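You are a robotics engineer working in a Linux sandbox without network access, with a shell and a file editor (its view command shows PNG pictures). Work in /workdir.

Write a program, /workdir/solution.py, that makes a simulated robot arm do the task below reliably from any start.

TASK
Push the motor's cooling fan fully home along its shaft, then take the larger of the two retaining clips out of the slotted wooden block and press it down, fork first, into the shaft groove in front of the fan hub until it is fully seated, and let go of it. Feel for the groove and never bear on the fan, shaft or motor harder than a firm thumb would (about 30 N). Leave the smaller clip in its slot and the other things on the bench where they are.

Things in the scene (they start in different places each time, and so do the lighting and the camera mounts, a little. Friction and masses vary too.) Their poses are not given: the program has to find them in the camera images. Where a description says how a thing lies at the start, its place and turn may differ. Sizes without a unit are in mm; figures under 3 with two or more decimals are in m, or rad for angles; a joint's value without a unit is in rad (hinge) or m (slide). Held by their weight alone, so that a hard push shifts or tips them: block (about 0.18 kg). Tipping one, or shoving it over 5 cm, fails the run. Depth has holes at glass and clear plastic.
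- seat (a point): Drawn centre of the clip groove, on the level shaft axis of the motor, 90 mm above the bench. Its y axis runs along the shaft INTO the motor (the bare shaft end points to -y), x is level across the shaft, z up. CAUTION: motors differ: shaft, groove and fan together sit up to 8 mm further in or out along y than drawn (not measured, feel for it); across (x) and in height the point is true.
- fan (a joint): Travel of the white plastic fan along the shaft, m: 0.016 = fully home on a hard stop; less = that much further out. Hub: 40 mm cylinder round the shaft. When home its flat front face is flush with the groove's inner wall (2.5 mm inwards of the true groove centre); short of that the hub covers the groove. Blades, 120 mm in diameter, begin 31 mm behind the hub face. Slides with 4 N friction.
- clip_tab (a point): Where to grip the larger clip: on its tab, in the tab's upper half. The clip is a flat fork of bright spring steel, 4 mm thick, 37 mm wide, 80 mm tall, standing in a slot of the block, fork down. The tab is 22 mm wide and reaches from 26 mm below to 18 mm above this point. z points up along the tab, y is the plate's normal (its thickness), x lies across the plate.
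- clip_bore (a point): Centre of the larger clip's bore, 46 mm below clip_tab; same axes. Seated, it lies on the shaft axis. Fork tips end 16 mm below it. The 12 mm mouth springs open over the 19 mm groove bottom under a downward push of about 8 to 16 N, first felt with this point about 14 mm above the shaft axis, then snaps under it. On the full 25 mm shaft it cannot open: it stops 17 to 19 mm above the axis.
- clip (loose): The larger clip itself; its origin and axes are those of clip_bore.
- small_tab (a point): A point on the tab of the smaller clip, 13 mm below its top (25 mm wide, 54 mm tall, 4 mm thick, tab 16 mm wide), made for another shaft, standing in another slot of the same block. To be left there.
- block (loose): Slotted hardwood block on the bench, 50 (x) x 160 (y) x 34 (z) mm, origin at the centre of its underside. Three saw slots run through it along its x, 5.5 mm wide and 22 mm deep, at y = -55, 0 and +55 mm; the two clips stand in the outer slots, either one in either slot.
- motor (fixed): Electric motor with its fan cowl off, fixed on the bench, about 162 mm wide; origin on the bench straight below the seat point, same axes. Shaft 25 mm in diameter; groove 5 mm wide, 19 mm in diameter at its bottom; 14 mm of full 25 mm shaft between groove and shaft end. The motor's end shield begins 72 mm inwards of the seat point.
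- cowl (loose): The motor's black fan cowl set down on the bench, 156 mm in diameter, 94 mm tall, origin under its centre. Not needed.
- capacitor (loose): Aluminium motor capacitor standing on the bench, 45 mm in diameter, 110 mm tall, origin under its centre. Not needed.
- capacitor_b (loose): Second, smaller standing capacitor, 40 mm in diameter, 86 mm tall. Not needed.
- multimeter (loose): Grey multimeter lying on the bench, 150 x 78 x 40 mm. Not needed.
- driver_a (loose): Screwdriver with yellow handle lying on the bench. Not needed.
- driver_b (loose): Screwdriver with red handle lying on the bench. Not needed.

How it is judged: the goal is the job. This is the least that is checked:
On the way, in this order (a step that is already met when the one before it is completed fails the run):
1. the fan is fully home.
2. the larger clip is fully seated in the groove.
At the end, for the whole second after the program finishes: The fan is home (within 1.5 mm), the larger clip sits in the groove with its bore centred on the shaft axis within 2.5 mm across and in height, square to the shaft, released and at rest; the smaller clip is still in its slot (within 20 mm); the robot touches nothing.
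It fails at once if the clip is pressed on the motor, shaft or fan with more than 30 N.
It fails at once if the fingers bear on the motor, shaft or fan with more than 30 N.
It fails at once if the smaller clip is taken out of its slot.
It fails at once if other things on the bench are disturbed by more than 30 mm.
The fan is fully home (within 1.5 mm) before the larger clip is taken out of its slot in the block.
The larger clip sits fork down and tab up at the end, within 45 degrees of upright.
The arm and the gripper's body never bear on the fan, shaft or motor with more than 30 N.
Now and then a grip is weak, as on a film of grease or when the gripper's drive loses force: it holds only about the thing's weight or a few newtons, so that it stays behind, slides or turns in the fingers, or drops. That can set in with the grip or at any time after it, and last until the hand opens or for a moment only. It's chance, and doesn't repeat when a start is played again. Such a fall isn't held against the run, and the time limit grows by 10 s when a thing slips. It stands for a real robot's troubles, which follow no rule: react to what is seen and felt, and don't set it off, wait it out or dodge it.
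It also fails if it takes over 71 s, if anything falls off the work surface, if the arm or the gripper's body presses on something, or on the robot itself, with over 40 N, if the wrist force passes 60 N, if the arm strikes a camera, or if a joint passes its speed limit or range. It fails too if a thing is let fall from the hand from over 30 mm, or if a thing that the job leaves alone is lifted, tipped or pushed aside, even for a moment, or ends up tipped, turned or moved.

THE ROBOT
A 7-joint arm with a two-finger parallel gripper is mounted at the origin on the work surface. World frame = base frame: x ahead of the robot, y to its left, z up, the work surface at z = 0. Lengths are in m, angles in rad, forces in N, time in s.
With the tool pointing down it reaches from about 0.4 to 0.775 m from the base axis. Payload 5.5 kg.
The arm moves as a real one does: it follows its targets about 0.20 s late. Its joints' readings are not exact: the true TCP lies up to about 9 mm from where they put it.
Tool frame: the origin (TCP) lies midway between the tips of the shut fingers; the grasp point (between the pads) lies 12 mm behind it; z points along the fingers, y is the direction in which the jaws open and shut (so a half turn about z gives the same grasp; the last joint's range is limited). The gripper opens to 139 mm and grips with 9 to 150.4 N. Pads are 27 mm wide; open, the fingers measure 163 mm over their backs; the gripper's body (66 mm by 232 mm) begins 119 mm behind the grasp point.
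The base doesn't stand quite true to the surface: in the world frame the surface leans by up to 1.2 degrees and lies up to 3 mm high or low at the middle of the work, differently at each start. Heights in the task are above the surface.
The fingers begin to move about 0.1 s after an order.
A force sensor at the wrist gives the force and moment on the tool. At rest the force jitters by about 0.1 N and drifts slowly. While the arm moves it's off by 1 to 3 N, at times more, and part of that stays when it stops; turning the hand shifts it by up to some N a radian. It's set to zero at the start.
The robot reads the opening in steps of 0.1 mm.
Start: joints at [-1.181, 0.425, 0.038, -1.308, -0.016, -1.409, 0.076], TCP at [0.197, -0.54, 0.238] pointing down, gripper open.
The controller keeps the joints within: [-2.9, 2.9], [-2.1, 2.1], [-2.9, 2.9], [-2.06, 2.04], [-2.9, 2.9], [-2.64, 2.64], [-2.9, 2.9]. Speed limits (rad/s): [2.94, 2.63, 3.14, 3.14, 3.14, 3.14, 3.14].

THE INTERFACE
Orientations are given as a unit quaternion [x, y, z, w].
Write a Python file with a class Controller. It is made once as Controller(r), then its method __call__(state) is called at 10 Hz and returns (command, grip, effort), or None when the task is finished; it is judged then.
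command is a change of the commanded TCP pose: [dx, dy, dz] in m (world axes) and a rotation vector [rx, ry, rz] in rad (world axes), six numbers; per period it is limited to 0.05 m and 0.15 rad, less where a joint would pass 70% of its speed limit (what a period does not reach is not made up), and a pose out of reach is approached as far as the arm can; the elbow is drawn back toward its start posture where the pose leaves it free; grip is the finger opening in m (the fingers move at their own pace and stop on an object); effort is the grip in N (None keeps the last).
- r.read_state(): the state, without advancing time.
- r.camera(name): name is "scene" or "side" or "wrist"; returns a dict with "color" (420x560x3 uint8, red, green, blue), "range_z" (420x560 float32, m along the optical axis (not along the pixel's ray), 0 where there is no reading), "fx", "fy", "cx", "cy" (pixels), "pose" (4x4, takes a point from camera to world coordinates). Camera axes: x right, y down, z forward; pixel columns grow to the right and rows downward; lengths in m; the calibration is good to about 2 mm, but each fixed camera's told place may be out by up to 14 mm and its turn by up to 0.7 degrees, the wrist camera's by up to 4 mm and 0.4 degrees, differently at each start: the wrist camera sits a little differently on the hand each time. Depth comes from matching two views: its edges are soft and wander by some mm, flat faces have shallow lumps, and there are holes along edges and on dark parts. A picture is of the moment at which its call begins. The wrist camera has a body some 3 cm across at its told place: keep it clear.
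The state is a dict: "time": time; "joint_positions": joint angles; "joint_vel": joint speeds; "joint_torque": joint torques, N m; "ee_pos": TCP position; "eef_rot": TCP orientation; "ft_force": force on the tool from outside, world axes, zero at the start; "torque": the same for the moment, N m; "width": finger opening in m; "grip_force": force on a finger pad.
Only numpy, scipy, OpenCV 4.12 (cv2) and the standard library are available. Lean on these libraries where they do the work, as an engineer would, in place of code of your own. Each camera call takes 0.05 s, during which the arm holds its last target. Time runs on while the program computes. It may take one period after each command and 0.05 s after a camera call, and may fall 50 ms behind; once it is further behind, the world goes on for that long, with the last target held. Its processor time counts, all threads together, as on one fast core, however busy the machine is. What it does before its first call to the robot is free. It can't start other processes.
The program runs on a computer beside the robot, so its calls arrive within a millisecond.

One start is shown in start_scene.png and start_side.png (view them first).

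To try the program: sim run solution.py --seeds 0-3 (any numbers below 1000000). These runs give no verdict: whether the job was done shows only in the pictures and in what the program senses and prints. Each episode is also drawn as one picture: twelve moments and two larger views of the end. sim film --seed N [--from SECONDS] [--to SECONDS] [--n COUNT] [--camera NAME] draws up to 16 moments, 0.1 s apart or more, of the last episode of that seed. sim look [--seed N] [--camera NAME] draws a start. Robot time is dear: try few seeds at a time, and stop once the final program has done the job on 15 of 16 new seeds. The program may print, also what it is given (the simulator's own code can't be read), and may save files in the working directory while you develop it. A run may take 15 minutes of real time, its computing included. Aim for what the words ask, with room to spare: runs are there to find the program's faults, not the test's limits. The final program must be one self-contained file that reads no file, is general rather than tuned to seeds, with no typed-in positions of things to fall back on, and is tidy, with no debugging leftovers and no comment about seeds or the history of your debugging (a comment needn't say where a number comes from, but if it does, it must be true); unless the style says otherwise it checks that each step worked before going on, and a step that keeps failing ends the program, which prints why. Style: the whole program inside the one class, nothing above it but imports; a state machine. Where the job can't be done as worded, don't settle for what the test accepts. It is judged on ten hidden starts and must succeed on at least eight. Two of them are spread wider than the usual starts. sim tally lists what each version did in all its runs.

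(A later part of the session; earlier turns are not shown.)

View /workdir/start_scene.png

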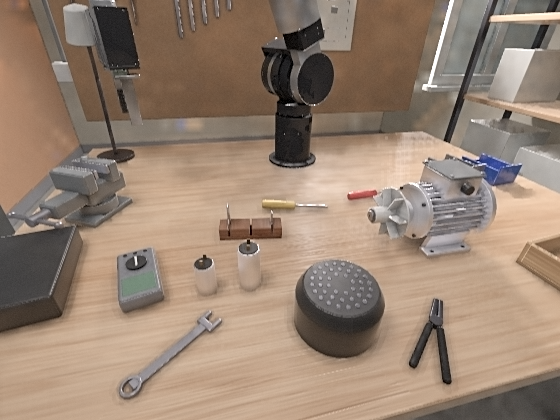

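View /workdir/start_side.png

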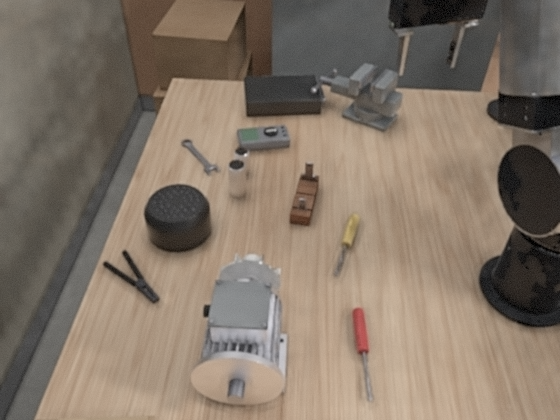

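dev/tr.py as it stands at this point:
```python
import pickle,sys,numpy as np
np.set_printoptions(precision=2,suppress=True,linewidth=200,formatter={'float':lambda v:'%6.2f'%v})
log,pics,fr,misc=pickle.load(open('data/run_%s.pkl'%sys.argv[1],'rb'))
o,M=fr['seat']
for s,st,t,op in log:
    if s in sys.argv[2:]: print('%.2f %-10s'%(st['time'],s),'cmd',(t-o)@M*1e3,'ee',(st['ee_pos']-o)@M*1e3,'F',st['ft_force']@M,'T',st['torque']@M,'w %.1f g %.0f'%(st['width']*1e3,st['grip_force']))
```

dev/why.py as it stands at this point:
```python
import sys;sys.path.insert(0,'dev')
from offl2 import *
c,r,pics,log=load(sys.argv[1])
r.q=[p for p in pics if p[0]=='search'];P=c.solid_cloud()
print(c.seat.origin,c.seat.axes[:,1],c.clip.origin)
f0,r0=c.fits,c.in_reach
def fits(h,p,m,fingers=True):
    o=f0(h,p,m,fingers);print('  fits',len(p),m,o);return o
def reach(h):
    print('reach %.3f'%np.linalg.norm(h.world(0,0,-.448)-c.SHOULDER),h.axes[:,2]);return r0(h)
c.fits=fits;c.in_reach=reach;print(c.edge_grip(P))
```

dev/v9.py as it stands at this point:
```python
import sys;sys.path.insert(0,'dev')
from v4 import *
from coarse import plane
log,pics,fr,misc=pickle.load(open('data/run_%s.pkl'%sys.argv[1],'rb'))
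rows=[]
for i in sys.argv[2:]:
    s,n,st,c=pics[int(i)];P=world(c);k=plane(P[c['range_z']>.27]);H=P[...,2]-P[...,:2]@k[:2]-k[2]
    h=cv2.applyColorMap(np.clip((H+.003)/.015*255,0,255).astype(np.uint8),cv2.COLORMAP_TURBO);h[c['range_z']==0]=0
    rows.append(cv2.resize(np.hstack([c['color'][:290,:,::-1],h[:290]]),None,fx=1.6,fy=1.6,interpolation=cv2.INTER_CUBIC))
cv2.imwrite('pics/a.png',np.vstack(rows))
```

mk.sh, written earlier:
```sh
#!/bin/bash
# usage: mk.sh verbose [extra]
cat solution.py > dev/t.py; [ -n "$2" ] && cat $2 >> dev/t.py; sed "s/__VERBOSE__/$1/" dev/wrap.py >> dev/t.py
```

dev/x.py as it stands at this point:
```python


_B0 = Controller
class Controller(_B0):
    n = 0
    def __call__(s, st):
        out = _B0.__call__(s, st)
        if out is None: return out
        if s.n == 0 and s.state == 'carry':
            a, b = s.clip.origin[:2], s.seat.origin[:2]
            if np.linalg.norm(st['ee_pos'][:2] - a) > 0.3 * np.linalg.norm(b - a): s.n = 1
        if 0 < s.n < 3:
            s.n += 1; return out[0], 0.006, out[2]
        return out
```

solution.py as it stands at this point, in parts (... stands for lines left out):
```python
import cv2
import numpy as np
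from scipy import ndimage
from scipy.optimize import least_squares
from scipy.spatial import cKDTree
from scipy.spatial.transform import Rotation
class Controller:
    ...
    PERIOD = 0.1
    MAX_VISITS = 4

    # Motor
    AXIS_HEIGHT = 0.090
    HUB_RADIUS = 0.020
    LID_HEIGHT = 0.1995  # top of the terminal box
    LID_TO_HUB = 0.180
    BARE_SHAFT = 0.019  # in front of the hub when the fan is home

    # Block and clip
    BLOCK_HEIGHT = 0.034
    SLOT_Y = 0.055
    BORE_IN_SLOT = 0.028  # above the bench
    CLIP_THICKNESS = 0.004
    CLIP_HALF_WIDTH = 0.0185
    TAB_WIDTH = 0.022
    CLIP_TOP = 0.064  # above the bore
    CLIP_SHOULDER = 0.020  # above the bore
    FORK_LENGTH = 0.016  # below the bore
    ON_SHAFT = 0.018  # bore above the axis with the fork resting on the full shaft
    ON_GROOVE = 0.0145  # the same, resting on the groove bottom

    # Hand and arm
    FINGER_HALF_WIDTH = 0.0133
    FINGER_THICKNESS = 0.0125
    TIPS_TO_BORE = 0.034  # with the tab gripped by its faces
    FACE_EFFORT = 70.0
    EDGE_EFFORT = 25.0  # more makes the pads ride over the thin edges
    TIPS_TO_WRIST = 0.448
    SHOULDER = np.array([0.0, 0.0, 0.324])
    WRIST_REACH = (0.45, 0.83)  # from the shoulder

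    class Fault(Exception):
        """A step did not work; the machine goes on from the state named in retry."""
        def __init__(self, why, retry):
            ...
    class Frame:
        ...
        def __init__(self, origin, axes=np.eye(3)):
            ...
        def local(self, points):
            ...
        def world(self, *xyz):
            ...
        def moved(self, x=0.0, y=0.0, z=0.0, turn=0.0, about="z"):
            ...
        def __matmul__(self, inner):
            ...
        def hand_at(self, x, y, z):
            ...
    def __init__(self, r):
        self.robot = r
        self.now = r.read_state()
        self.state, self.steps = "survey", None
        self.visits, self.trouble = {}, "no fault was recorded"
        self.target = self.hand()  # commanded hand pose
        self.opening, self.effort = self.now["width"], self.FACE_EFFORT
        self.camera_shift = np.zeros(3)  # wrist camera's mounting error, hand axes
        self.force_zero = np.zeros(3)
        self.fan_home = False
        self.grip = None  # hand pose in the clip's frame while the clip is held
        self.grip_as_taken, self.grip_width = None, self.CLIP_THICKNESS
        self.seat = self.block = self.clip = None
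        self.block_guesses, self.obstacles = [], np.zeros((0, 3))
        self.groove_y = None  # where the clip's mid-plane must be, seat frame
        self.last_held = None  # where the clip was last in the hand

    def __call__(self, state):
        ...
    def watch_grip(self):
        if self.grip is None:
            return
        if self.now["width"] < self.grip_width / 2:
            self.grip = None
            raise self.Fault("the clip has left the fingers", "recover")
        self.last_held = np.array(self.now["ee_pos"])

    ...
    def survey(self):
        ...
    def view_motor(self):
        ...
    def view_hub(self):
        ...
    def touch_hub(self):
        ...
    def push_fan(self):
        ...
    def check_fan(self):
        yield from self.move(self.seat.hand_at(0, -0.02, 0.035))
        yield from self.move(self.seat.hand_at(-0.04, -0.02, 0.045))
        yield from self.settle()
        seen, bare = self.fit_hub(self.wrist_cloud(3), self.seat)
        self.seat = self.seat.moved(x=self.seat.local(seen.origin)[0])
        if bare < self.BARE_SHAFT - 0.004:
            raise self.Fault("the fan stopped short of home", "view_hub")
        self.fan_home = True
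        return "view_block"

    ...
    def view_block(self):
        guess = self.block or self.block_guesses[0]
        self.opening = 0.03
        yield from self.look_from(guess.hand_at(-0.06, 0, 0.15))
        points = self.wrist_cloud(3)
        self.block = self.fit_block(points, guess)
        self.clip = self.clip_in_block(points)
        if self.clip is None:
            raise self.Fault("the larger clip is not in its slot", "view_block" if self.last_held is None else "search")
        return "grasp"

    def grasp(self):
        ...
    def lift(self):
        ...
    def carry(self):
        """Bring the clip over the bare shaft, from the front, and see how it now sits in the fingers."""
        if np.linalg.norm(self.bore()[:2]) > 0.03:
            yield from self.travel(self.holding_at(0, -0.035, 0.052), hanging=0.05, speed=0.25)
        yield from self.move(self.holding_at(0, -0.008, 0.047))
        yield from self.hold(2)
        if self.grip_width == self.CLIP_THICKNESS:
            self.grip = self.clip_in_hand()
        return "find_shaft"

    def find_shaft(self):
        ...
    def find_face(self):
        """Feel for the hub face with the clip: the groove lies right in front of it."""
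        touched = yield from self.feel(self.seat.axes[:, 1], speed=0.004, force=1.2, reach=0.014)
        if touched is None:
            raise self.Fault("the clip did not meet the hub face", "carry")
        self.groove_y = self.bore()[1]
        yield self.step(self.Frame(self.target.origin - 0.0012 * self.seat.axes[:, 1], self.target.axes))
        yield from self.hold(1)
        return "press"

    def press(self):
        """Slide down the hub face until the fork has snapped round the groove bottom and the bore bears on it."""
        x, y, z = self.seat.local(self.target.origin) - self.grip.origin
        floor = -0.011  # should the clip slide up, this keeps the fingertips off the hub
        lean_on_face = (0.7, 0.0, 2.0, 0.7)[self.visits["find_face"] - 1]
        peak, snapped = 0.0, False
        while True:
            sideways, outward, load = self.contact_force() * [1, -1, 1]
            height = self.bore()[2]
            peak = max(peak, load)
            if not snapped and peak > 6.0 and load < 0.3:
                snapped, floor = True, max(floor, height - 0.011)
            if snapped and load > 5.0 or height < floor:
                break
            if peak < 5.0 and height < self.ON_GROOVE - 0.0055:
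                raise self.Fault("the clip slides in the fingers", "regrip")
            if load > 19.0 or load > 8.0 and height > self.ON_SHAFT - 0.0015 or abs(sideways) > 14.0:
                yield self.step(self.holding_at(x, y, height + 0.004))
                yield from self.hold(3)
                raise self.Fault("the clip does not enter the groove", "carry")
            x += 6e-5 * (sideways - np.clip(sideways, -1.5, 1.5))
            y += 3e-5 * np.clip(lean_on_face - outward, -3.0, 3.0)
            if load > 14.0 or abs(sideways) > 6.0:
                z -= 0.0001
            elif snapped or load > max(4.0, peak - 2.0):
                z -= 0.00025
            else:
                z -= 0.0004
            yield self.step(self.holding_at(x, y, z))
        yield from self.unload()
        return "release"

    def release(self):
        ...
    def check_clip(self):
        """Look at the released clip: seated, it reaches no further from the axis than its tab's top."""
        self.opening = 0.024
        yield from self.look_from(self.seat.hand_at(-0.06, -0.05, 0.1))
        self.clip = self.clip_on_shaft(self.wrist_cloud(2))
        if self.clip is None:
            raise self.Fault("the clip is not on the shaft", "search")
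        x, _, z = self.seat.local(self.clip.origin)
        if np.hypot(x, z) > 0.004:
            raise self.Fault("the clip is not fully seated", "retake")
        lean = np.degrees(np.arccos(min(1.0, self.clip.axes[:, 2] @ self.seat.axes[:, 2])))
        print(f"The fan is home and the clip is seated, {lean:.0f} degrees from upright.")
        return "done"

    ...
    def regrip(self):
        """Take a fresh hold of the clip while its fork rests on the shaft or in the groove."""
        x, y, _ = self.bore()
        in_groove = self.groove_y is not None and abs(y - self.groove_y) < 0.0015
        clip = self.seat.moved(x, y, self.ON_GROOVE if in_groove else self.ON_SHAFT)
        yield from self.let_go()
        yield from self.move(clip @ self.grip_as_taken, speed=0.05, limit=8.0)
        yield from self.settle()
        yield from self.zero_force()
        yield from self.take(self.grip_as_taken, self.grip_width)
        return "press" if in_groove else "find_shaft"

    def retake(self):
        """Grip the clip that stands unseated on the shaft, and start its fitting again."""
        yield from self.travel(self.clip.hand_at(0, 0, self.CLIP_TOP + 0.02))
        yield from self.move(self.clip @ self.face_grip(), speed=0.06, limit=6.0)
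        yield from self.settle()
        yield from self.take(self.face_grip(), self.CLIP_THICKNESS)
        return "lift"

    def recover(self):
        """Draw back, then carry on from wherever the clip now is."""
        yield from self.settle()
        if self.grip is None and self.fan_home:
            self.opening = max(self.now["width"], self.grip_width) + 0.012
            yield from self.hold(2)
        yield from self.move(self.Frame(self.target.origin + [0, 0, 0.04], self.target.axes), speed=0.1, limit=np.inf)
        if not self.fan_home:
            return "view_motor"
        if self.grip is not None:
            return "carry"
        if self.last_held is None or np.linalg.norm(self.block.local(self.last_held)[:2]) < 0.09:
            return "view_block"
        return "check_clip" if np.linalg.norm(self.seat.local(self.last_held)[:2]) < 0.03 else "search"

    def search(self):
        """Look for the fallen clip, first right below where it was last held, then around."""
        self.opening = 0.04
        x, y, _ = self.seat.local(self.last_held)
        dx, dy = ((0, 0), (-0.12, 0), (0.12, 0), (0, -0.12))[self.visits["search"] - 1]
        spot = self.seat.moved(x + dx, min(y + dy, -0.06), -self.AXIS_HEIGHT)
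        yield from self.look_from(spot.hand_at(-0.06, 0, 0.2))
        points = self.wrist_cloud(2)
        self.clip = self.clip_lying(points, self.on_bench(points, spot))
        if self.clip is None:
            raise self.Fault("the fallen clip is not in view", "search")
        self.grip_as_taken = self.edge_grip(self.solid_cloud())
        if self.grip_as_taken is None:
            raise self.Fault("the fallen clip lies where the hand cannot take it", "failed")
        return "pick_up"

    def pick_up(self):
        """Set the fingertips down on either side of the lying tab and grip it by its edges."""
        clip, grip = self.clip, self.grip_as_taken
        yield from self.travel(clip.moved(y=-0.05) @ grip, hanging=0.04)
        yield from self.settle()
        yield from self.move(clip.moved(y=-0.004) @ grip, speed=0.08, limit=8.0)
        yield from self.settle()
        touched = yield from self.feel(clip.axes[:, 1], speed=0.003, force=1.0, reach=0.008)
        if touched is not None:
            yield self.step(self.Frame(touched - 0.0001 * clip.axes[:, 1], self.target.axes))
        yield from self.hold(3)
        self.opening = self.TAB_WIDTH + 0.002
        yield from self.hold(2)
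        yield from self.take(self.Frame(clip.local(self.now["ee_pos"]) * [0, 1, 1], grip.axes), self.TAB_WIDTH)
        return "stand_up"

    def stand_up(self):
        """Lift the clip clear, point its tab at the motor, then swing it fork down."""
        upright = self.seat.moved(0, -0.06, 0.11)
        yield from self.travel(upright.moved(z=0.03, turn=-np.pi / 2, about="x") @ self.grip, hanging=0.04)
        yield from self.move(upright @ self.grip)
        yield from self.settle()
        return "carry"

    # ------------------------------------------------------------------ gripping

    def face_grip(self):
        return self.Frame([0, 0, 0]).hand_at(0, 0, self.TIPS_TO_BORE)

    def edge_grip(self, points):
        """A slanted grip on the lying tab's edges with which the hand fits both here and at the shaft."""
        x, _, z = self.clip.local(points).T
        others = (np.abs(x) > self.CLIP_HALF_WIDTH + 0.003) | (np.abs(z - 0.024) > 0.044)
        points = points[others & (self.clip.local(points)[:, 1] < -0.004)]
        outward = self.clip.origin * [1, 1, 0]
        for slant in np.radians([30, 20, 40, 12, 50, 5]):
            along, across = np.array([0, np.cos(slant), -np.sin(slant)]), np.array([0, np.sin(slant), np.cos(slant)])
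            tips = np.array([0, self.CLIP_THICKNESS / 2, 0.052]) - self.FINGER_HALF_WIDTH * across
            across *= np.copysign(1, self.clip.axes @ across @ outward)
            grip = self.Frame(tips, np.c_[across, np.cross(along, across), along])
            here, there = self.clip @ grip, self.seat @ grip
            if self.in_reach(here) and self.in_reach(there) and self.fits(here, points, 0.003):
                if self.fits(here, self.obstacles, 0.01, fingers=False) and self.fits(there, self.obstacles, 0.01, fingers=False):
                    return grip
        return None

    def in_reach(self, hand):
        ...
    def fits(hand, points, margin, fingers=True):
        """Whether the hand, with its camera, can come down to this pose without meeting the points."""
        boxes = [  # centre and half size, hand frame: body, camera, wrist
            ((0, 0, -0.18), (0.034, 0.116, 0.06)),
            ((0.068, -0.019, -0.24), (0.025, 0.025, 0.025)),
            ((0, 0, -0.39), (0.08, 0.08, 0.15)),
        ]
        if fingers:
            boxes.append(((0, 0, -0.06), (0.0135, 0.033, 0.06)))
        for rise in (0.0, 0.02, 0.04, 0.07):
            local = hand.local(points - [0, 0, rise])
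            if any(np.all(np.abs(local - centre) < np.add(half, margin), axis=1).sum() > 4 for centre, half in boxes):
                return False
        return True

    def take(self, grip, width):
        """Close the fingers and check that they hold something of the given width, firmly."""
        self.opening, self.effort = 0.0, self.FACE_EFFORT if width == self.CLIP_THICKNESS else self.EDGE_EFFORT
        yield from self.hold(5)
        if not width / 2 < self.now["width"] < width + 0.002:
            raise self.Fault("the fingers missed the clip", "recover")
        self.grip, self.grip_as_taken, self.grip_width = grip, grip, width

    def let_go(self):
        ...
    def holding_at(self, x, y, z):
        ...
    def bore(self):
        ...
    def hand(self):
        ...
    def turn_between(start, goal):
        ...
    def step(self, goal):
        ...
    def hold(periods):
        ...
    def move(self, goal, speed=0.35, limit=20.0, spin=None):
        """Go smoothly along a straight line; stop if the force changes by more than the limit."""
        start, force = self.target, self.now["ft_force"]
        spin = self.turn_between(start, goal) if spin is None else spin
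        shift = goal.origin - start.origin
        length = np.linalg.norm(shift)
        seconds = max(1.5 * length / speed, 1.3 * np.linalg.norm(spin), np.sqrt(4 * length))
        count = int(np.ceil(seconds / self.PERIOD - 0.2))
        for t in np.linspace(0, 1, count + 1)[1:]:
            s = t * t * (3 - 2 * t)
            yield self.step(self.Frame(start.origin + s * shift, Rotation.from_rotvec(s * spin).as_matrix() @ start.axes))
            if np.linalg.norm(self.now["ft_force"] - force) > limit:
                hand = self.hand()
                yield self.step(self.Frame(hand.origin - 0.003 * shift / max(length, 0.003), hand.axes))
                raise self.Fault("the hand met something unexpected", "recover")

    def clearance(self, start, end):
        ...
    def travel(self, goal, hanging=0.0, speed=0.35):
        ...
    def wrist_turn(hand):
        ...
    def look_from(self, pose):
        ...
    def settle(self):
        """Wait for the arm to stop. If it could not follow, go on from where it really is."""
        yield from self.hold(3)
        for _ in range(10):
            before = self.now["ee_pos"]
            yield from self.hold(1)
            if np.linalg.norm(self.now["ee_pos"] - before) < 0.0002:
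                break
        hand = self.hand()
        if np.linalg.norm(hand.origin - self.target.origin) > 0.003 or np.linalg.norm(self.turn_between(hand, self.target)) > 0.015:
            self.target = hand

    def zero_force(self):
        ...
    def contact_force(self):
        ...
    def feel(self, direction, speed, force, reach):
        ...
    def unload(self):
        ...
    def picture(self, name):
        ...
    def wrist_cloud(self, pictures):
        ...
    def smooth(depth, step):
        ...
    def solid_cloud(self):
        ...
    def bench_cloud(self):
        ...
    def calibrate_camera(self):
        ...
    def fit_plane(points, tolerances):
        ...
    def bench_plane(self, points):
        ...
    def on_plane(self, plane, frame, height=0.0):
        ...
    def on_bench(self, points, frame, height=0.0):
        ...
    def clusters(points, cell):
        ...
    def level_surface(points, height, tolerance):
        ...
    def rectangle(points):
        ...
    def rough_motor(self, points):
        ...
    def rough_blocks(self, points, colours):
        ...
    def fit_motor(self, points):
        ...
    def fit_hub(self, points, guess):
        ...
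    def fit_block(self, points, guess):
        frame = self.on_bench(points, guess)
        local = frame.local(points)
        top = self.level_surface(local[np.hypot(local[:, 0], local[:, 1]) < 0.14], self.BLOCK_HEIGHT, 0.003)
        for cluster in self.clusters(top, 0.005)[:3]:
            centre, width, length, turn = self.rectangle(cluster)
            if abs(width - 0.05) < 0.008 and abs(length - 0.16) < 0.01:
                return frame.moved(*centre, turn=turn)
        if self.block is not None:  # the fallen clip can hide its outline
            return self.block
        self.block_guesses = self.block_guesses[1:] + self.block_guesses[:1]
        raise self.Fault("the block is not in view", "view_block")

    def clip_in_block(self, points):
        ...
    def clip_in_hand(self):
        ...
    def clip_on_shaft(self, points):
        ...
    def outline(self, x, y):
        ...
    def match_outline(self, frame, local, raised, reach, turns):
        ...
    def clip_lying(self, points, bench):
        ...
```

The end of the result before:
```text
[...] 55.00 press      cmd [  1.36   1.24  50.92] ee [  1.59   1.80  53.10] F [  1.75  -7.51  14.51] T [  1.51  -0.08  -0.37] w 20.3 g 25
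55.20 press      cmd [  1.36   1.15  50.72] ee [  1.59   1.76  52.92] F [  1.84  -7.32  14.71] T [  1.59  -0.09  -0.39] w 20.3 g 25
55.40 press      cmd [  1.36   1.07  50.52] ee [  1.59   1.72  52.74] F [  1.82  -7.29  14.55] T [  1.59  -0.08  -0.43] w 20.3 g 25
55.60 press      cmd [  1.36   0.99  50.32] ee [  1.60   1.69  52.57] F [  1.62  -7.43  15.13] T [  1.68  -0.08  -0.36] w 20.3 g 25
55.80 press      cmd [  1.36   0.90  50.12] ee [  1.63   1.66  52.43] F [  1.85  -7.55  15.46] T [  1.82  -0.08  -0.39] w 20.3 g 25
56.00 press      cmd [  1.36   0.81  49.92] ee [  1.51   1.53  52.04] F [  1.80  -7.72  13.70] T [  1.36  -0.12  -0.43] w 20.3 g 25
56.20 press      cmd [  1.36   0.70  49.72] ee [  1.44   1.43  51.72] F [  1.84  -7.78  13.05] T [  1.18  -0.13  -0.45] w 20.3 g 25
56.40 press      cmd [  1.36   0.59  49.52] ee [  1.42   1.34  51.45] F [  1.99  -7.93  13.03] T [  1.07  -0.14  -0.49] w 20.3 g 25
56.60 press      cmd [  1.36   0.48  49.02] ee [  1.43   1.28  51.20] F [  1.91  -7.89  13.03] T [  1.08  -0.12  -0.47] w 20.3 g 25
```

```bash
cd /workdir; python3 - <<'E'
s=open('solution.py').read()
def rep(a,b):
    global s
    assert s.count(a)==1,a
    s=s.replace(a,b)
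rep('''        touched = yield from self.feel(self.seat.axes[:, 1], speed=0.004, force=1.2, reach=0.014)
        if touched is None:
            raise''','''        # Held by its edges the clip swivels instead of resisting, so it goes only as far as the fan was pushed.
        reach = 0.008 if self.by_edges() else 0.014
        touched = yield from self.feel(self.seat.axes[:, 1], speed=0.004, force=1.2, reach=reach)
        if touched is None and not self.by_edges():
            raise''')
rep("        if self.grip_width == self.CLIP_THICKNESS:\n","        if not self.by_edges():\n")
rep('''    def face_grip(self):''','''    def by_edges(self):
        return self.grip_width == self.TAB_WIDTH

    def face_grip(self):''')
rep('''            sideways, outward, load = self.contact_force() * [1, -1, 1]
''','''            force = self.contact_force()
            sideways, outward, load = force * [1, -1, 1]
''')
rep("if load > 19.0 or load > 8.0 and height > self.ON_SHAFT - 0.0015 or abs(sideways) > 14.0:","if np.linalg.norm(force) > 22.0 or load > 8.0 and height > self.ON_SHAFT - 0.0015:")
rep("touched - 0.0001 * clip","touched - 0.0005 * clip")
rep("yield from self.move(clip.moved(y=-0.004) @ grip, speed=0.08, limit=8.0)\n        yield from self.settle()","yield from self.move(clip.moved(y=-0.005) @ grip, speed=0.08, limit=8.0)\n        yield from self.settle()")
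rep("speed=0.003, force=1.0, reach=0.008","speed=0.004, force=1.2, reach=0.009")
open('solution.py','w').write(s)
E
dev/mk.sh 0 dev/x.py; sim run dev/t.py --seeds 5,4,6,7 | grep -v drawn
```

```text
seed 5: ran (63.41 s, 0.06 s of it while the program computed)
  peaks (forces smoothed over 0.04 s; joint_speed as a share of its limit): {'wrist_N': 18.74, 'joint_speed': 0.44}
  printed:
    25.3 s, carry: the clip has left the fingers.
    The fan is home and the clip is seated, 1 degrees from upright.
    key 1127093 shift [-3.1  -1.75 -1.28] survey@0.0 view_motor@0.1 view_hub@4.7 touch_hub@6.4 push_fan@9.9 check_fan@15.1 [bare 16.6] view_block@16.5 grasp@19.4 lift@22.4 carry@23.1 recover@25.3 search@27.3 pick_up@28.9 stand_up@37.5 carry@42.1 find_shaft@43.6 find_face@46.6 press@49.0 release@57.3 check_clip@58.4 [on shaft [ 0.01 -1.72  0.69]] done@62.0
seed 4: ran (29.41 s, 0.06 s of it while the program computed)
  peaks (forces smoothed over 0.04 s; joint_speed as a share of its limit): {'wrist_N': 13.85, 'joint_speed': 0.43}
  printed:
    24.9 s, carry: the clip has left the fingers.
    27.9 s, search: the fallen clip lies where the hand cannot take it.
    Giving up: the fallen clip lies where the hand cannot take it.
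    key 1137549 shift [-1.3  -0.29 -1.71] survey@0.0 view_motor@0.1 view_hub@4.1 touch_hub@5.8 push_fan@9.7 check_fan@15.0 [bare 17.3] view_block@16.3 grasp@19.2 lift@22.2 carry@22.9 recover@24.9 search@26.3 failed@27.9
seed 6: ran (71.88 s, 0.23 s of it while the program computed)
  peaks (forces smoothed over 0.04 s; joint_speed as a share of its limit): {'wrist_N': 38.03, 'joint_speed': 0.59}
  printed:
    26.0 s, carry: the clip has left the fingers.
    37.1 s, pick_up: the fingers missed the clip.
    41.3 s, search: the fallen clip is not in view.
    51.6 s, pick_up: the fingers missed the clip.
    key 1127027 shift [ 0.54 -1.72  2.38] survey@0.0 view_motor@0.1 view_hub@4.2 touch_hub@5.9 push_fan@10.6 check_fan@15.6 [bare 18.3] view_block@17.0 grasp@19.9 lift@23.1 carry@23.8 recover@26.0 search@27.8 pick_up@29.2 recover@37.1 search@38.3 pick_up@43.6 recover@51.6 search@52.8 pick_up@55.7 stand_up@64.6 carry@69.3
seed 7: stopped at 51.98 s: the force at the wrist passed 60 N (51.98 s, 0.12 s of it while the program computed)
  peaks (forces smoothed over 0.04 s; joint_speed as a share of its limit): {'wrist_N': 61.9, 'joint_speed': 0.49}
  printed:
    26.8 s, carry: the clip has left the fingers.
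    39.1 s, pick_up: the fingers missed the clip.
    51.7 s, stand_up: the hand met something unexpected.
4 run
```

```bash
cd /workdir; python3 dev/tr.py 1127027 pick_up recover | awk '$1>35.6 && $1<37.5 || $1>50.2 && $1<51.8' | cut -c1-150; python3 dev/why.py 1137549; python3 dev/v9.py 1137549 -1; sim film --seed 7 --from 37 --to 52 --n 16 --camera scene; sim film --seed 6 --from 35 --to 37.5 --n 8 --camera wrist
```

```text
35.62 pick_up    cmd [ 34.56 -158.96 -86.00] ee [ 34.65 -159.35 -84.21] F [ -4.11  -3.69   0.79] T [  0.54  -0.41  -0.19] w 40.0 g 0
35.72 pick_up    cmd [ 34.56 -158.96 -86.40] ee [ 34.64 -159.36 -84.61] F [ -4.20  -3.83   0.87] T [  0.55  -0.42  -0.21] w 40.0 g 0
35.82 pick_up    cmd [ 34.56 -158.96 -86.80] ee [ 34.65 -159.34 -85.01] F [ -4.24  -3.74   0.67] T [  0.55  -0.42  -0.19] w 40.0 g 0
35.92 pick_up    cmd [ 34.56 -158.96 -87.20] ee [ 34.65 -159.35 -85.41] F [ -4.10  -3.82   0.83] T [  0.56  -0.41  -0.19] w 40.0 g 0
36.02 pick_up    cmd [ 34.65 -159.39 -85.25] ee [ 34.65 -159.39 -85.75] F [ -4.47  -2.84   4.27] T [  0.48  -0.26  -0.24] w 40.0 g 2
36.12 pick_up    cmd [ 34.65 -159.39 -85.25] ee [ 34.68 -159.43 -85.91] F [ -5.00  -1.60   8.53] T [  0.47  -0.02  -0.31] w 40.0 g 4
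36.22 pick_up    cmd [ 34.65 -159.39 -85.25] ee [ 34.76 -159.43 -85.79] F [ -6.33  -2.25   5.30] T [  0.57   0.24  -0.41] w 40.0 g 2
36.32 pick_up    cmd [ 34.65 -159.39 -85.25] ee [ 34.94 -159.51 -85.62] F [ -5.43  -3.30   1.62] T [  0.57  -0.18  -0.27] w 40.0 g 0
36.42 pick_up    cmd [ 34.65 -159.39 -85.25] ee [ 35.34 -159.68 -85.33] F [ -3.97  -3.73   0.82] T [  0.53  -0.45  -0.18] w 40.0 g 0
36.52 pick_up    cmd [ 34.65 -159.39 -85.25] ee [ 35.10 -159.75 -85.06] F [ -4.19  -3.77   0.96] T [  0.53  -0.41  -0.19] w 40.0 g 0
36.62 pick_up    cmd [ 34.65 -159.39 -85.25] ee [ 34.98 -159.76 -84.86] F [ -4.23  -3.81   0.95] T [  0.54  -0.41  -0.20] w 27.4 g 0
36.72 pick_up    cmd [ 34.65 -159.39 -85.25] ee [ 34.93 -159.75 -84.69] F [ -4.23  -3.51   0.96] T [  0.57  -0.39  -0.20] w 24.4 g 0
36.82 pick_up    cmd [ 34.65 -159.39 -85.25] ee [ 35.75 -160.56 -83.78] F [  5.16  -4.68  37.66] T [ -2.14  -1.00   0.52] w 10.5 g 31
36.92 pick_up    cmd [ 34.65 -159.39 -85.25] ee [ 36.54 -161.20 -82.74] F [ -3.68   2.77  39.14] T [ -0.48   1.22  -0.44] w 1.4 g 19
37.02 pick_up    cmd [ 34.65 -159.39 -85.25] ee [ 36.37 -161.14 -82.65] F [ -2.07   0.60  35.76] T [ -0.64   0.77  -0.29] w 0.5 g 17
37.12 recover    cmd [ 34.65 -159.39 -85.25] ee [ 36.34 -161.11 -82.58] F [ -0.83  -0.60  31.45] T [ -0.66   0.26  -0.15] w 0.5 g 15
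37.22 recover    cmd [ 34.65 -159.39 -85.25] ee [ 36.31 -161.09 -82.51] F [ -0.45  -1.38  27.36] T [ -0.63  -0.11  -0.07] w 0.5 g 13
37.32 recover    cmd [ 34.65 -159.39 -85.25] ee [ 36.28 -161.07 -82.43] F [  0.22  -2.39  23.79] T [ -0.63  -0.48   0.03] w 0.5 g 11
37.42 recover    cmd [ 34.65 -159.39 -85.25] ee [ 36.29 -161.05 -82.39] F [  0.09  -2.99  21.41] T [ -0.66  -0.53   0.04] w 0.5 g 10
50.27 pick_up    cmd [ 31.55 -154.81 -84.38] ee [ 31.49 -154.85 -83.15] F [ -4.05  -3.97   1.32] T [  0.92  -0.52  -0.20] w 40.0 g 0
50.38 pick_up    cmd [ 31.55 -154.81 -84.78] ee [ 31.48 -154.86 -83.55] F [ -3.93  -4.14   1.26] T [  0.93  -0.53  -0.20] w 40.0 g 0
50.48 pick_up    cmd [ 31.50 -154.91 -83.38] ee [ 31.50 -154.91 -83.88] F [ -4.13  -3.12   3.90] T [  0.79  -0.42  -0.24] w 40.0 g 1
50.58 pick_up    cmd [ 31.50 -154.91 -83.38] ee [ 31.51 -154.96 -84.06] F [ -4.53  -1.98   7.69] T [  0.63  -0.19  -0.34] w 40.0 g 3
50.67 pick_up    cmd [ 31.50 -154.91 -83.38] ee [ 31.52 -154.94 -83.97] F [ -4.57  -2.87   5.62] T [  0.71  -0.26  -0.31] w 40.0 g 2
50.77 pick_up    cmd [ 31.50 -154.91 -83.38] ee [ 31.50 -154.91 -83.85] F [ -4.00  -3.45   3.45] T [  0.81  -0.42  -0.23] w 40.0 g 1
50.88 pick_up    cmd [ 31.50 -154.91 -83.38] ee [ 31.48 -154.89 -83.75] F [ -3.81  -3.86   2.04] T [  0.91  -0.53  -0.19] w 40.0 g 0
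50.98 pick_up    cmd [ 31.50 -154.91 -83.38] ee [ 31.46 -154.90 -83.61] F [ -3.90  -4.11   1.43] T [  0.91  -0.53  -0.21] w 40.0 g 0
51.08 pick_up    cmd [ 31.50 -154.91 -83.38] ee [ 31.49 -154.93 -83.45] F [ -4.20  -4.10   1.25] T [  0.92  -0.53  -0.21] w 27.4 g 0
51.17 pick_up    cmd [ 31.50 -154.91 -83.38] ee [ 31.55 -154.93 -83.30] F [ -4.02  -3.91   1.24] T [  0.93  -0.55  -0.20] w 24.4 g 0
51.27 pick_up    cmd [ 31.50 -154.91 -83.38] ee [ 31.62 -154.93 -83.14] F [ -3.80  -4.09   4.40] T [  0.54  -0.45  -0.12] w 17.9 g 29
51.38 pick_up    cmd [ 31.50 -154.91 -83.38] ee [ 33.68 -156.34 -81.59] F [  5.40   0.91  35.45] T [ -1.30   0.20   0.12] w 5.9 g 17
51.48 pick_up    cmd [ 31.50 -154.91 -83.38] ee [ 33.62 -156.48 -81.10] F [ -2.16   2.43  37.10] T [ -1.57   1.30  -0.42] w 0.8 g 18
51.58 recover    cmd [ 31.50 -154.91 -83.38] ee [ 33.54 -156.48 -81.00] F [  0.19   1.11  33.08] T [ -1.46   0.48  -0.08] w 0.5 g 16
51.67 recover    cmd [ 31.50 -154.91 -83.38] ee [ 33.53 -156.46 -80.93] F [  0.79  -0.22  29.96] T [ -1.38   0.07   0.07] w 0.5 g 14
51.77 recover    cmd [ 31.50 -154.91 -83.38] ee [ 33.50 -156.44 -80.86] F [  1.42  -0.97  27.18] T [ -1.26  -0.25   0.22] w 0.5 g 13
[0.5  0.02 0.09] [ 0.2   0.98 -0.  ] [ 0.47 -0.08  0.  ]
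reach 0.510 [-0.01 -0.5  -0.87]
reach 0.564 [ 0.17  0.85 -0.5 ]
  fits 23665 0.003 False
reach 0.496 [-0.01 -0.34 -0.94]
reach 0.579 [ 0.19  0.92 -0.35]
  fits 23665 0.003 False
reach 0.532 [-0.01 -0.64 -0.77]
reach 0.553 [ 0.15  0.75 -0.65]
  fits 23665 0.003 False
reach 0.490 [-0.01 -0.21 -0.98]
reach 0.593 [ 0.2   0.96 -0.21]
  fits 23665 0.003 False
reach 0.560 [-0.01 -0.77 -0.64]
reach 0.547 [ 0.12  0.63 -0.77]
  fits 23665 0.003 False
reach 0.489 [-0.01 -0.09 -1.  ]
reach 0.608 [ 0.2   0.98 -0.09]
  fits 23665 0.003 False
None
picture: /workdir/pics/part_3_7.png
picture: /workdir/pics/part_4_6.png
```

View /workdir/pics/part_3_7.png

View /workdir/pics/a.png

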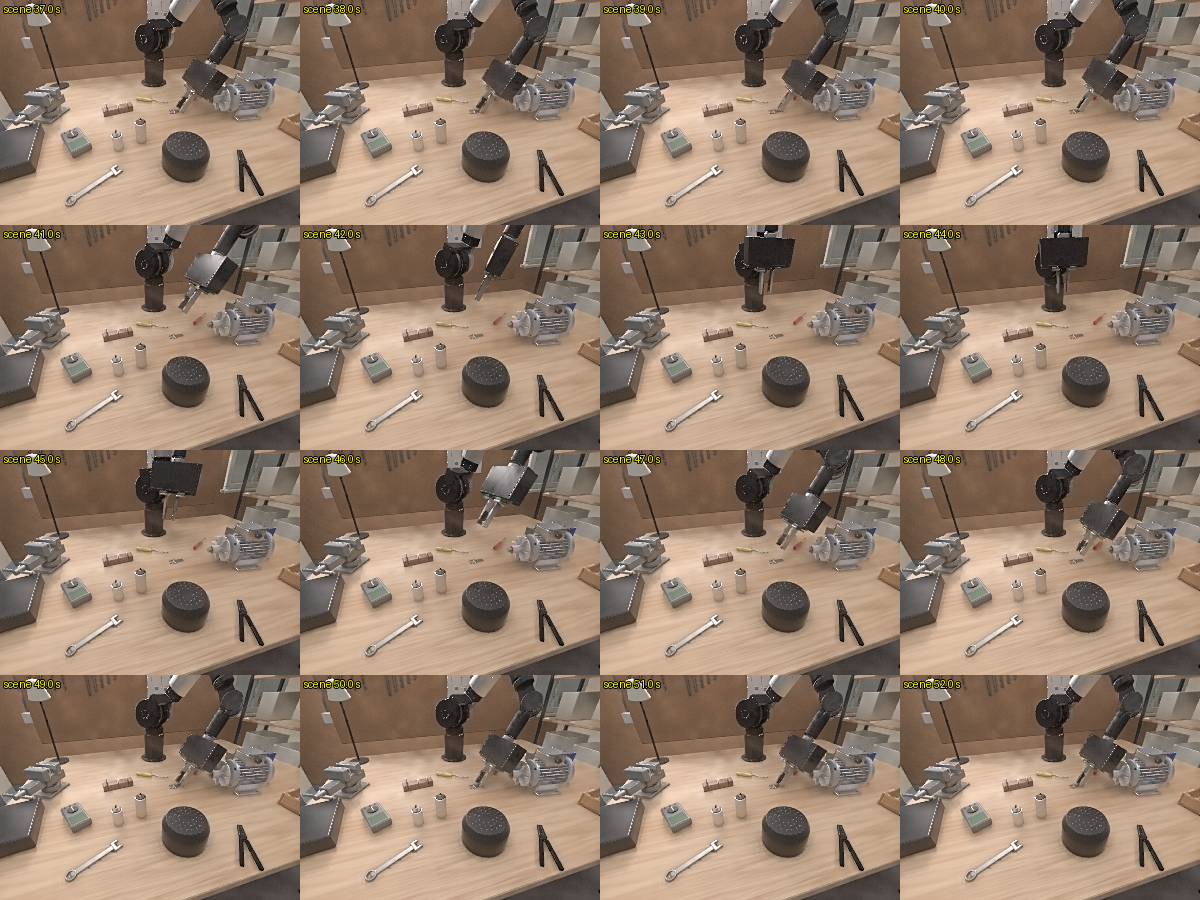

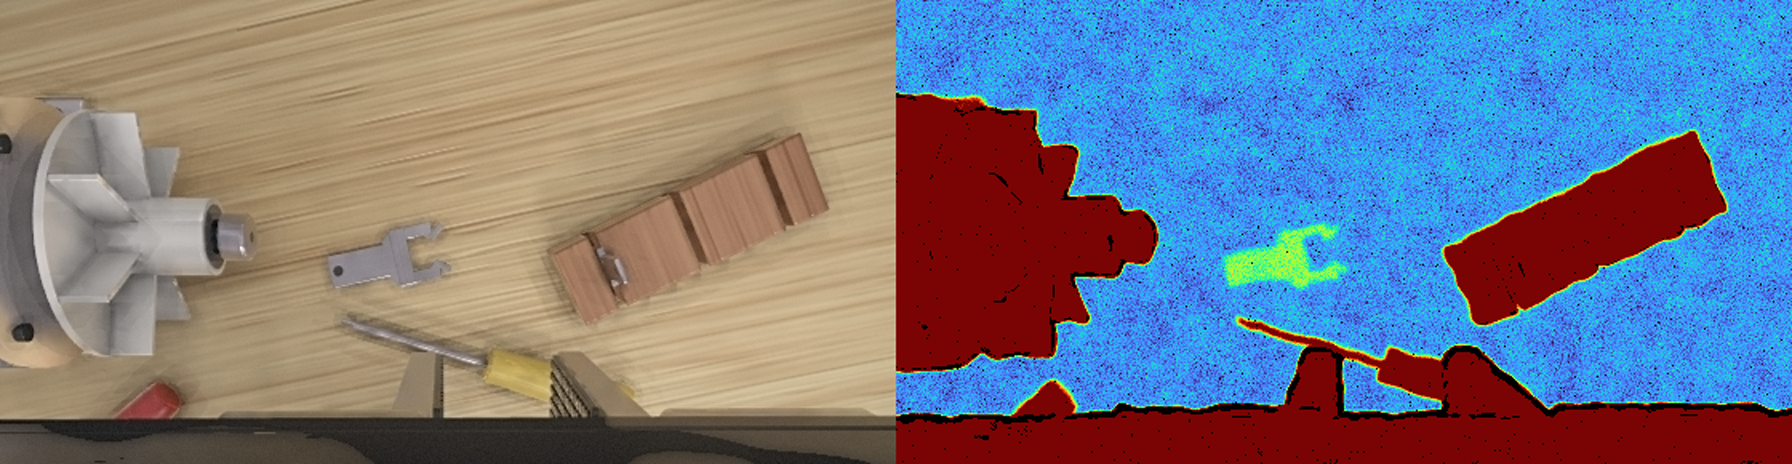

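```bash
cd /workdir; python3 - <<'E'
s=open('solution.py').read()
def rep(a,b):
    global s
    assert s.count(a)==1,a
    s=s.replace(a,b)
a=s.index('    def pick_up(self):');b=s.index('    def stand_up(self):')
s=s[:a]+'''    def pick_up(self):
        """Set the fingertips down on either side of the lying tab and grip it by its edges."""
        clip, grip = self.clip, self.grip_as_taken
        down = clip.axes[:, 1]
        yield from self.travel(clip.moved(y=-0.04) @ grip, hanging=0.04)
        yield from self.move(clip.moved(y=-0.006) @ grip, speed=0.06, limit=8.0)
        yield from self.settle()
        touched = yield from self.feel(down, speed=0.004, force=1.2, reach=0.01)
        if touched is not None:
            yield self.step(self.Frame(touched + 0.0002 * down, self.target.axes))
        self.effort = self.EDGE_EFFORT / 2
        for self.opening in self.TAB_WIDTH + np.array([0.005, 0.003, 0.002, 0.001, 0.0, -0.001]):
            pressure = (self.force_zero - self.now["ft_force"]) @ down if touched is not None else 4.0
            yield self.step(self.Frame(self.target.origin + 2e-5 * (4.0 - pressure) * down, self.target.axes))
        yield from self.take(self.Frame(clip.local(self.now["ee_pos"]) * [0, 1, 1], grip.axes), self.TAB_WIDTH)
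        yield from self.move(self.Frame(self.target.origin - 0.02 * down, self.target.axes), speed=0.06, limit=np.inf)
        return "stand_up"

'''+s[b:]
rep('''        self.opening, self.effort = 0.0, self.FACE_EFFORT if width == self.CLIP_THICKNESS else self.EDGE_EFFORT
        yield from self.hold(5)
        if not width / 2 < self.now["width"] < width + 0.002:''','''        self.opening = width - 0.004
        self.effort = self.EDGE_EFFORT if width == self.TAB_WIDTH else self.FACE_EFFORT
        yield from self.hold(4)
        if abs(self.now["width"] - width) > 0.003:''')
rep('self.now["width"] < self.grip_width / 2','self.now["width"] < self.grip_width - 0.003')
rep("EDGE_EFFORT = 25.0","EDGE_EFFORT = 20.0")
rep("[30, 20, 40, 12, 50, 5]","[15, 22, 8, 30, 2, 40]")
rep("        self.opening = 0.04\n","        self.opening = self.TAB_WIDTH + 0.01\n")
rep("(0.0135, 0.033, 0.06)","(0.0135, 0.028, 0.06)")
rep('''                hand = self.hand()
                yield self.step(self.Frame(hand.origin - 0.003 * shift / max(length, 0.003), hand.axes))
''','''                hand, back = self.hand(), -0.003 * shift / max(length, 0.003)
                yield self.step(self.Frame(hand.origin + [back[0], back[1], abs(back[2])], hand.axes))
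''')
open('solution.py','w').write(s)
E
python3 dev/why.py 1137549 | tail -8; dev/mk.sh 0 dev/x.py; sim run dev/t.py --seeds 4,6,7 | grep -v drawn
```

```text
reach 0.575 [ 0.18  0.91 -0.38]
  fits 23665 0.003 False
reach 0.489 [-0.01 -0.14 -0.99]
reach 0.601 [ 0.2   0.97 -0.14]
  fits 23665 0.003 True
  fits 15446 0.01 True
  fits 15446 0.01 True
<solution.Controller.Frame object at 0x7fc65f885d30>
seed 4: ran (70.1 s, 0.05 s of it while the program computed)
  peaks (forces smoothed over 0.04 s; joint_speed as a share of its limit): {'wrist_N': 15.55, 'joint_speed': 0.44}
  printed:
    24.8 s, carry: the clip has left the fingers.
    49.9 s, press: the clip does not enter the groove.
    The fan is home and the clip is seated, 0 degrees from upright.
    key 1137549 shift [-1.3  -0.29 -1.71] survey@0.0 view_motor@0.1 view_hub@4.1 touch_hub@5.8 push_fan@9.7 check_fan@15.0 [bare 17.3] view_block@16.3 grasp@19.2 lift@22.1 carry@22.8 recover@24.8 search@26.2 pick_up@27.8 stand_up@36.1 carry@40.5 find_shaft@41.9 find_face@46.1 press@48.1 carry@49.9 find_shaft@50.5 find_face@53.4 press@55.6 release@63.5 check_clip@64.6 [on shaft [ 0.   -3.07  0.4 ]] done@68.7
seed 6: ran (62.02 s, 0.07 s of it while the program computed)
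  peaks (forces smoothed over 0.04 s; joint_speed as a share of its limit): {'wrist_N': 14.16, 'joint_speed': 0.61}
  printed:
    25.9 s, carry: the clip has left the fingers.
    The fan is home and the clip is seated, 1 degrees from upright.
    key 1127027 shift [ 0.54 -1.72  2.38] survey@0.0 view_motor@0.1 view_hub@4.2 touch_hub@5.9 push_fan@10.6 check_fan@15.6 [bare 18.3] view_block@17.0 grasp@19.9 lift@23.0 carry@23.7 recover@25.9 search@27.7 pick_up@29.1 stand_up@37.1 carry@41.5 find_shaft@42.9 find_face@45.9 press@48.3 release@56.0 check_clip@57.1 [on shaft [ 0.01 -1.5   0.57]] done@60.6
seed 7: ran (64.42 s, 0.07 s of it while the program computed)
  peaks (forces smoothed over 0.04 s; joint_speed as a share of its limit): {'wrist_N': 13.13, 'joint_speed': 0.7}
  printed:
    26.7 s, carry: the clip has left the fingers.
    The fan is home and the clip is seated, 0 degrees from upright.
    key 1104751 shift [0.33 0.33 0.58] survey@0.0 view_motor@0.1 view_hub@5.0 touch_hub@6.7 push_fan@11.2 check_fan@15.9 [bare 17.2] view_block@17.3 grasp@20.9 lift@23.7 carry@24.4 recover@26.7 search@28.5 pick_up@30.1 stand_up@38.3 carry@43.0 find_shaft@44.5 find_face@47.6 press@50.0 release@58.0 check_clip@59.1 [on shaft [ 0.   -1.63  0.55]] done@63.0
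3 run
```

```bash
cd /workdir; python3 - <<'E'
s=open('solution.py').read()
def rep(a,b):
    global s
    assert s.count(a)==1,a
    s=s.replace(a,b)
rep('''        self.groove_y = None  # where the clip's mid-plane must be, seat frame
''','')
rep("        self.groove_y = self.bore()[1]\n","")
rep("    BARE_SHAFT = 0.019  # in front of the hub when the fan is home\n","    BARE_SHAFT = 0.019  # in front of the hub when the fan is home\n    GROOVE_Y = -0.0025\n")
rep('''        in_groove = self.groove_y is not None and abs(y - self.groove_y) < 0.0015
''','''        in_groove = abs(y - self.GROOVE_Y) < 0.002
''')
rep('self.visits["find_face"] - 1','self.visits["press"] - 1')
rep("floor = -0.011  # should the clip slide up, this keeps the fingertips off the hub","floor = max(-0.011, self.HUB_RADIUS + 0.003 - self.grip.origin[2])  # keeps the fingertips off the hub")
rep("if snapped and load > 5.0 or height < floor:","if snapped and load > 5.0 or height < floor or not snapped and height < -0.002 and load < 8.0:")
a=s.index('    def retake(self):');b=s.index('    def recover(self):')
s=s[:a]+'''    def retake(self):
        """Grip the clip that stands unseated: press on if it is upright in the groove, else start again."""
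        x, _, z = self.seat.local(self.clip.origin)
        in_groove = z < self.ON_GROOVE + 0.002 and abs(x) < 0.0015
        if in_groove:
            self.clip = self.seat.moved(0, self.GROOVE_Y, z)
        yield from self.travel(self.clip.hand_at(0, 0, self.CLIP_TOP + 0.02))
        yield from self.move(self.clip @ self.face_grip(), speed=0.06, limit=6.0)
        yield from self.settle()
        yield from self.zero_force()
        yield from self.take(self.face_grip(), self.CLIP_THICKNESS)
        return "press" if in_groove else "lift"

'''+s[b:]
rep("self.BARE_SHAFT - 0.004","self.BARE_SHAFT - 0.005")
rep('''        print(f"The fan is home and''','''        if lean > 40:
            raise self.Fault(f"the clip is seated but leans by {lean:.0f} degrees", "failed")
        print(f"The fan is home and''')
rep('''        guess = self.block or self.block_guesses[0]
        self.opening = 0.03
        yield from self.look_from(guess.hand_at(-0.06, 0, 0.15))
''','''        """Find the block and the larger clip; failing that, look from higher up and at the next guesses."""
        retries = 0 if self.block else self.visits["view_block"] - 1
        guess = self.block or self.block_guesses[max(0, retries - 1) % len(self.block_guesses)]
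        self.opening = 0.03
        yield from self.look_from(guess.hand_at(-0.06, 0, 0.24 if retries else 0.15))
''')
rep("        self.block_guesses = self.block_guesses[1:] + self.block_guesses[:1]\n","")
open('solution.py','w').write(s)
E
gen(){ printf '\n\n_B0 = Controller\nclass Controller(_B0):\n    weak = None\n    n = 0\n%s\n' "$1" > dev/x.py; dev/mk.sh 0 dev/x.py; }
weak(){ gen "    def __call__(s, st):
        out = _B0.__call__(s, st)
        if out is None: return out
        if s.weak is None and ($1): s.weak = True
        if s.weak:
            s.n += 1
            if out[1] > 0.005 or s.n > $2: s.weak = False
        return (out[0], 0.0048, out[2]) if s.weak else out"; }
echo STAY; weak "s.state == 'lift'" 14; sim run dev/t.py --seeds 13 | grep -v drawn
echo SLID; gen "    def grasp(s):
        s.clip = s.clip.moved(x=0.002, z=0.012).moved(z=.046).moved(turn=0.08, about='y').moved(z=-.046)
        return (yield from _B0.grasp(s))"; sim run dev/t.py --seeds 14 | grep -v drawn
echo SHAFT; weak "s.state == 'find_shaft' and s.grip is not None and s.bore()[2] < 0.03" 999; sim run dev/t.py --seeds 15 | grep -v drawn
echo UNSEATED; gen "    def press(s):
        if s.visits['press'] > 1: return (yield from _B0.press(s))
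        for c in _B0.press(s):
            yield c
            if s.contact_force()[2] > 4: break
        yield from s.unload()
        return 'release'"; sim run dev/t.py --seeds 16 | grep -v drawn
echo BLOCK; weak "s.state == 'carry' and st['ee_pos'][2] > 0.12" 2; sim run dev/t.py --seeds 17 | grep -v drawn
```

```text
STAY
seed 13: ran (50.95 s)
  peaks (forces smoothed over 0.04 s; joint_speed as a share of its limit): {'wrist_N': 13.43, 'joint_speed': 0.39}
  printed:
    23.9 s, carry: the clip has left the fingers.
    The fan is home and the clip is seated, 1 degrees from upright.
    key 1142486 shift [-0.1  -2.72  2.1 ] survey@0.0 view_motor@0.1 view_hub@4.4 touch_hub@6.1 push_fan@10.5 check_fan@15.4 [bare 18.5] view_block@16.8 grasp@19.4 lift@22.3 carry@23.0 recover@23.9 view_block@25.3 grasp@27.0 lift@29.8 carry@30.4 [hand [ 0.  0. 34.]] find_shaft@33.8 find_face@36.9 press@39.0 release@46.9 check_clip@48.0 [on shaft [ 0.01 -4.66  0.76]] done@49.5
1 run
SLID
seed 14: ran (44.2 s)
  peaks (forces smoothed over 0.04 s; joint_speed as a share of its limit): {'wrist_N': 13.25, 'joint_speed': 0.28}
  printed:
    The fan is home and the clip is seated, 4 degrees from upright.
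    key 1129007 shift [ 1.42 -1.12  1.53] survey@0.0 view_motor@0.1 view_hub@4.3 touch_hub@6.0 push_fan@10.4 check_fan@15.5 [bare 18.5] view_block@16.9 grasp@19.9 lift@23.0 carry@23.7 [hand [-2.46  0.   43.68]] find_shaft@27.5 find_face@29.5 press@31.8 release@40.2 check_clip@41.3 [on shaft [-0.02 -3.7   0.31]] done@42.8
1 run
SHAFT
seed 15: ran (52.3 s)
  peaks (forces smoothed over 0.04 s; joint_speed as a share of its limit): {'wrist_N': 13.73, 'joint_speed': 0.32}
  printed:
    32.8 s, find_shaft: the clip gives way on the shaft.
    The fan is home and the clip is seated, 2 degrees from upright.
    key 1114482 shift [ 0.42  3.24 -0.23] survey@0.0 view_motor@0.1 view_hub@4.5 touch_hub@6.2 push_fan@10.0 check_fan@15.6 [bare 19.0] view_block@17.0 grasp@19.8 lift@22.6 carry@23.3 [hand [ 0.  0. 34.]] find_shaft@26.8 regrip@32.8 find_shaft@34.6 find_face@38.2 press@40.5 release@48.2 check_clip@49.3 [on shaft [ 0.05 -2.78  1.28]] done@50.9
1 run
UNSEATED
seed 16: ran (54.2 s)
  peaks (forces smoothed over 0.04 s; joint_speed as a share of its limit): {'wrist_N': 12.8, 'joint_speed': 0.3}
  printed:
    41.5 s, check_clip: the clip is not fully seated.
    The fan is home and the clip is seated, 0 degrees from upright.
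    key 1144795 shift [ 2.63 -0.24  0.33] survey@0.0 view_motor@0.1 view_hub@4.9 touch_hub@6.5 push_fan@10.8 check_fan@16.5 [bare 18.4] view_block@17.9 grasp@21.6 lift@24.7 carry@25.4 [hand [ 0.  0. 34.]] find_shaft@30.2 find_face@34.1 press@36.2 release@38.9 check_clip@40.0 [on shaft [ 0.02 -3.79 15.21]] retake@41.5 press@44.6 release@50.2 check_clip@51.3 [on shaft [ 0.   -3.49  0.69]] done@52.8
1 run
BLOCK
seed 17: ran (50.35 s)
  peaks (forces smoothed over 0.04 s; joint_speed as a share of its limit): {'wrist_N': 14.56, 'joint_speed': 0.18}
  printed:
    24.0 s, carry: the clip has left the fingers.
    The fan is home and the clip is seated, 0 degrees from upright.
    key 1131666 shift [-2.15 -0.14  1.82] survey@0.0 view_motor@0.1 view_hub@4.1 touch_hub@5.8 push_fan@10.1 check_fan@15.5 [bare 17.7] view_block@16.9 grasp@19.4 lift@22.4 carry@23.1 recover@24.0 view_block@25.6 grasp@27.3 lift@30.1 carry@30.8 [hand [ 0.    0.   34.14]] find_shaft@33.5 find_face@36.8 press@39.0 release@46.2 check_clip@47.4 [on shaft [-0.   -3.99  0.97]] done@49.0
1 run
```

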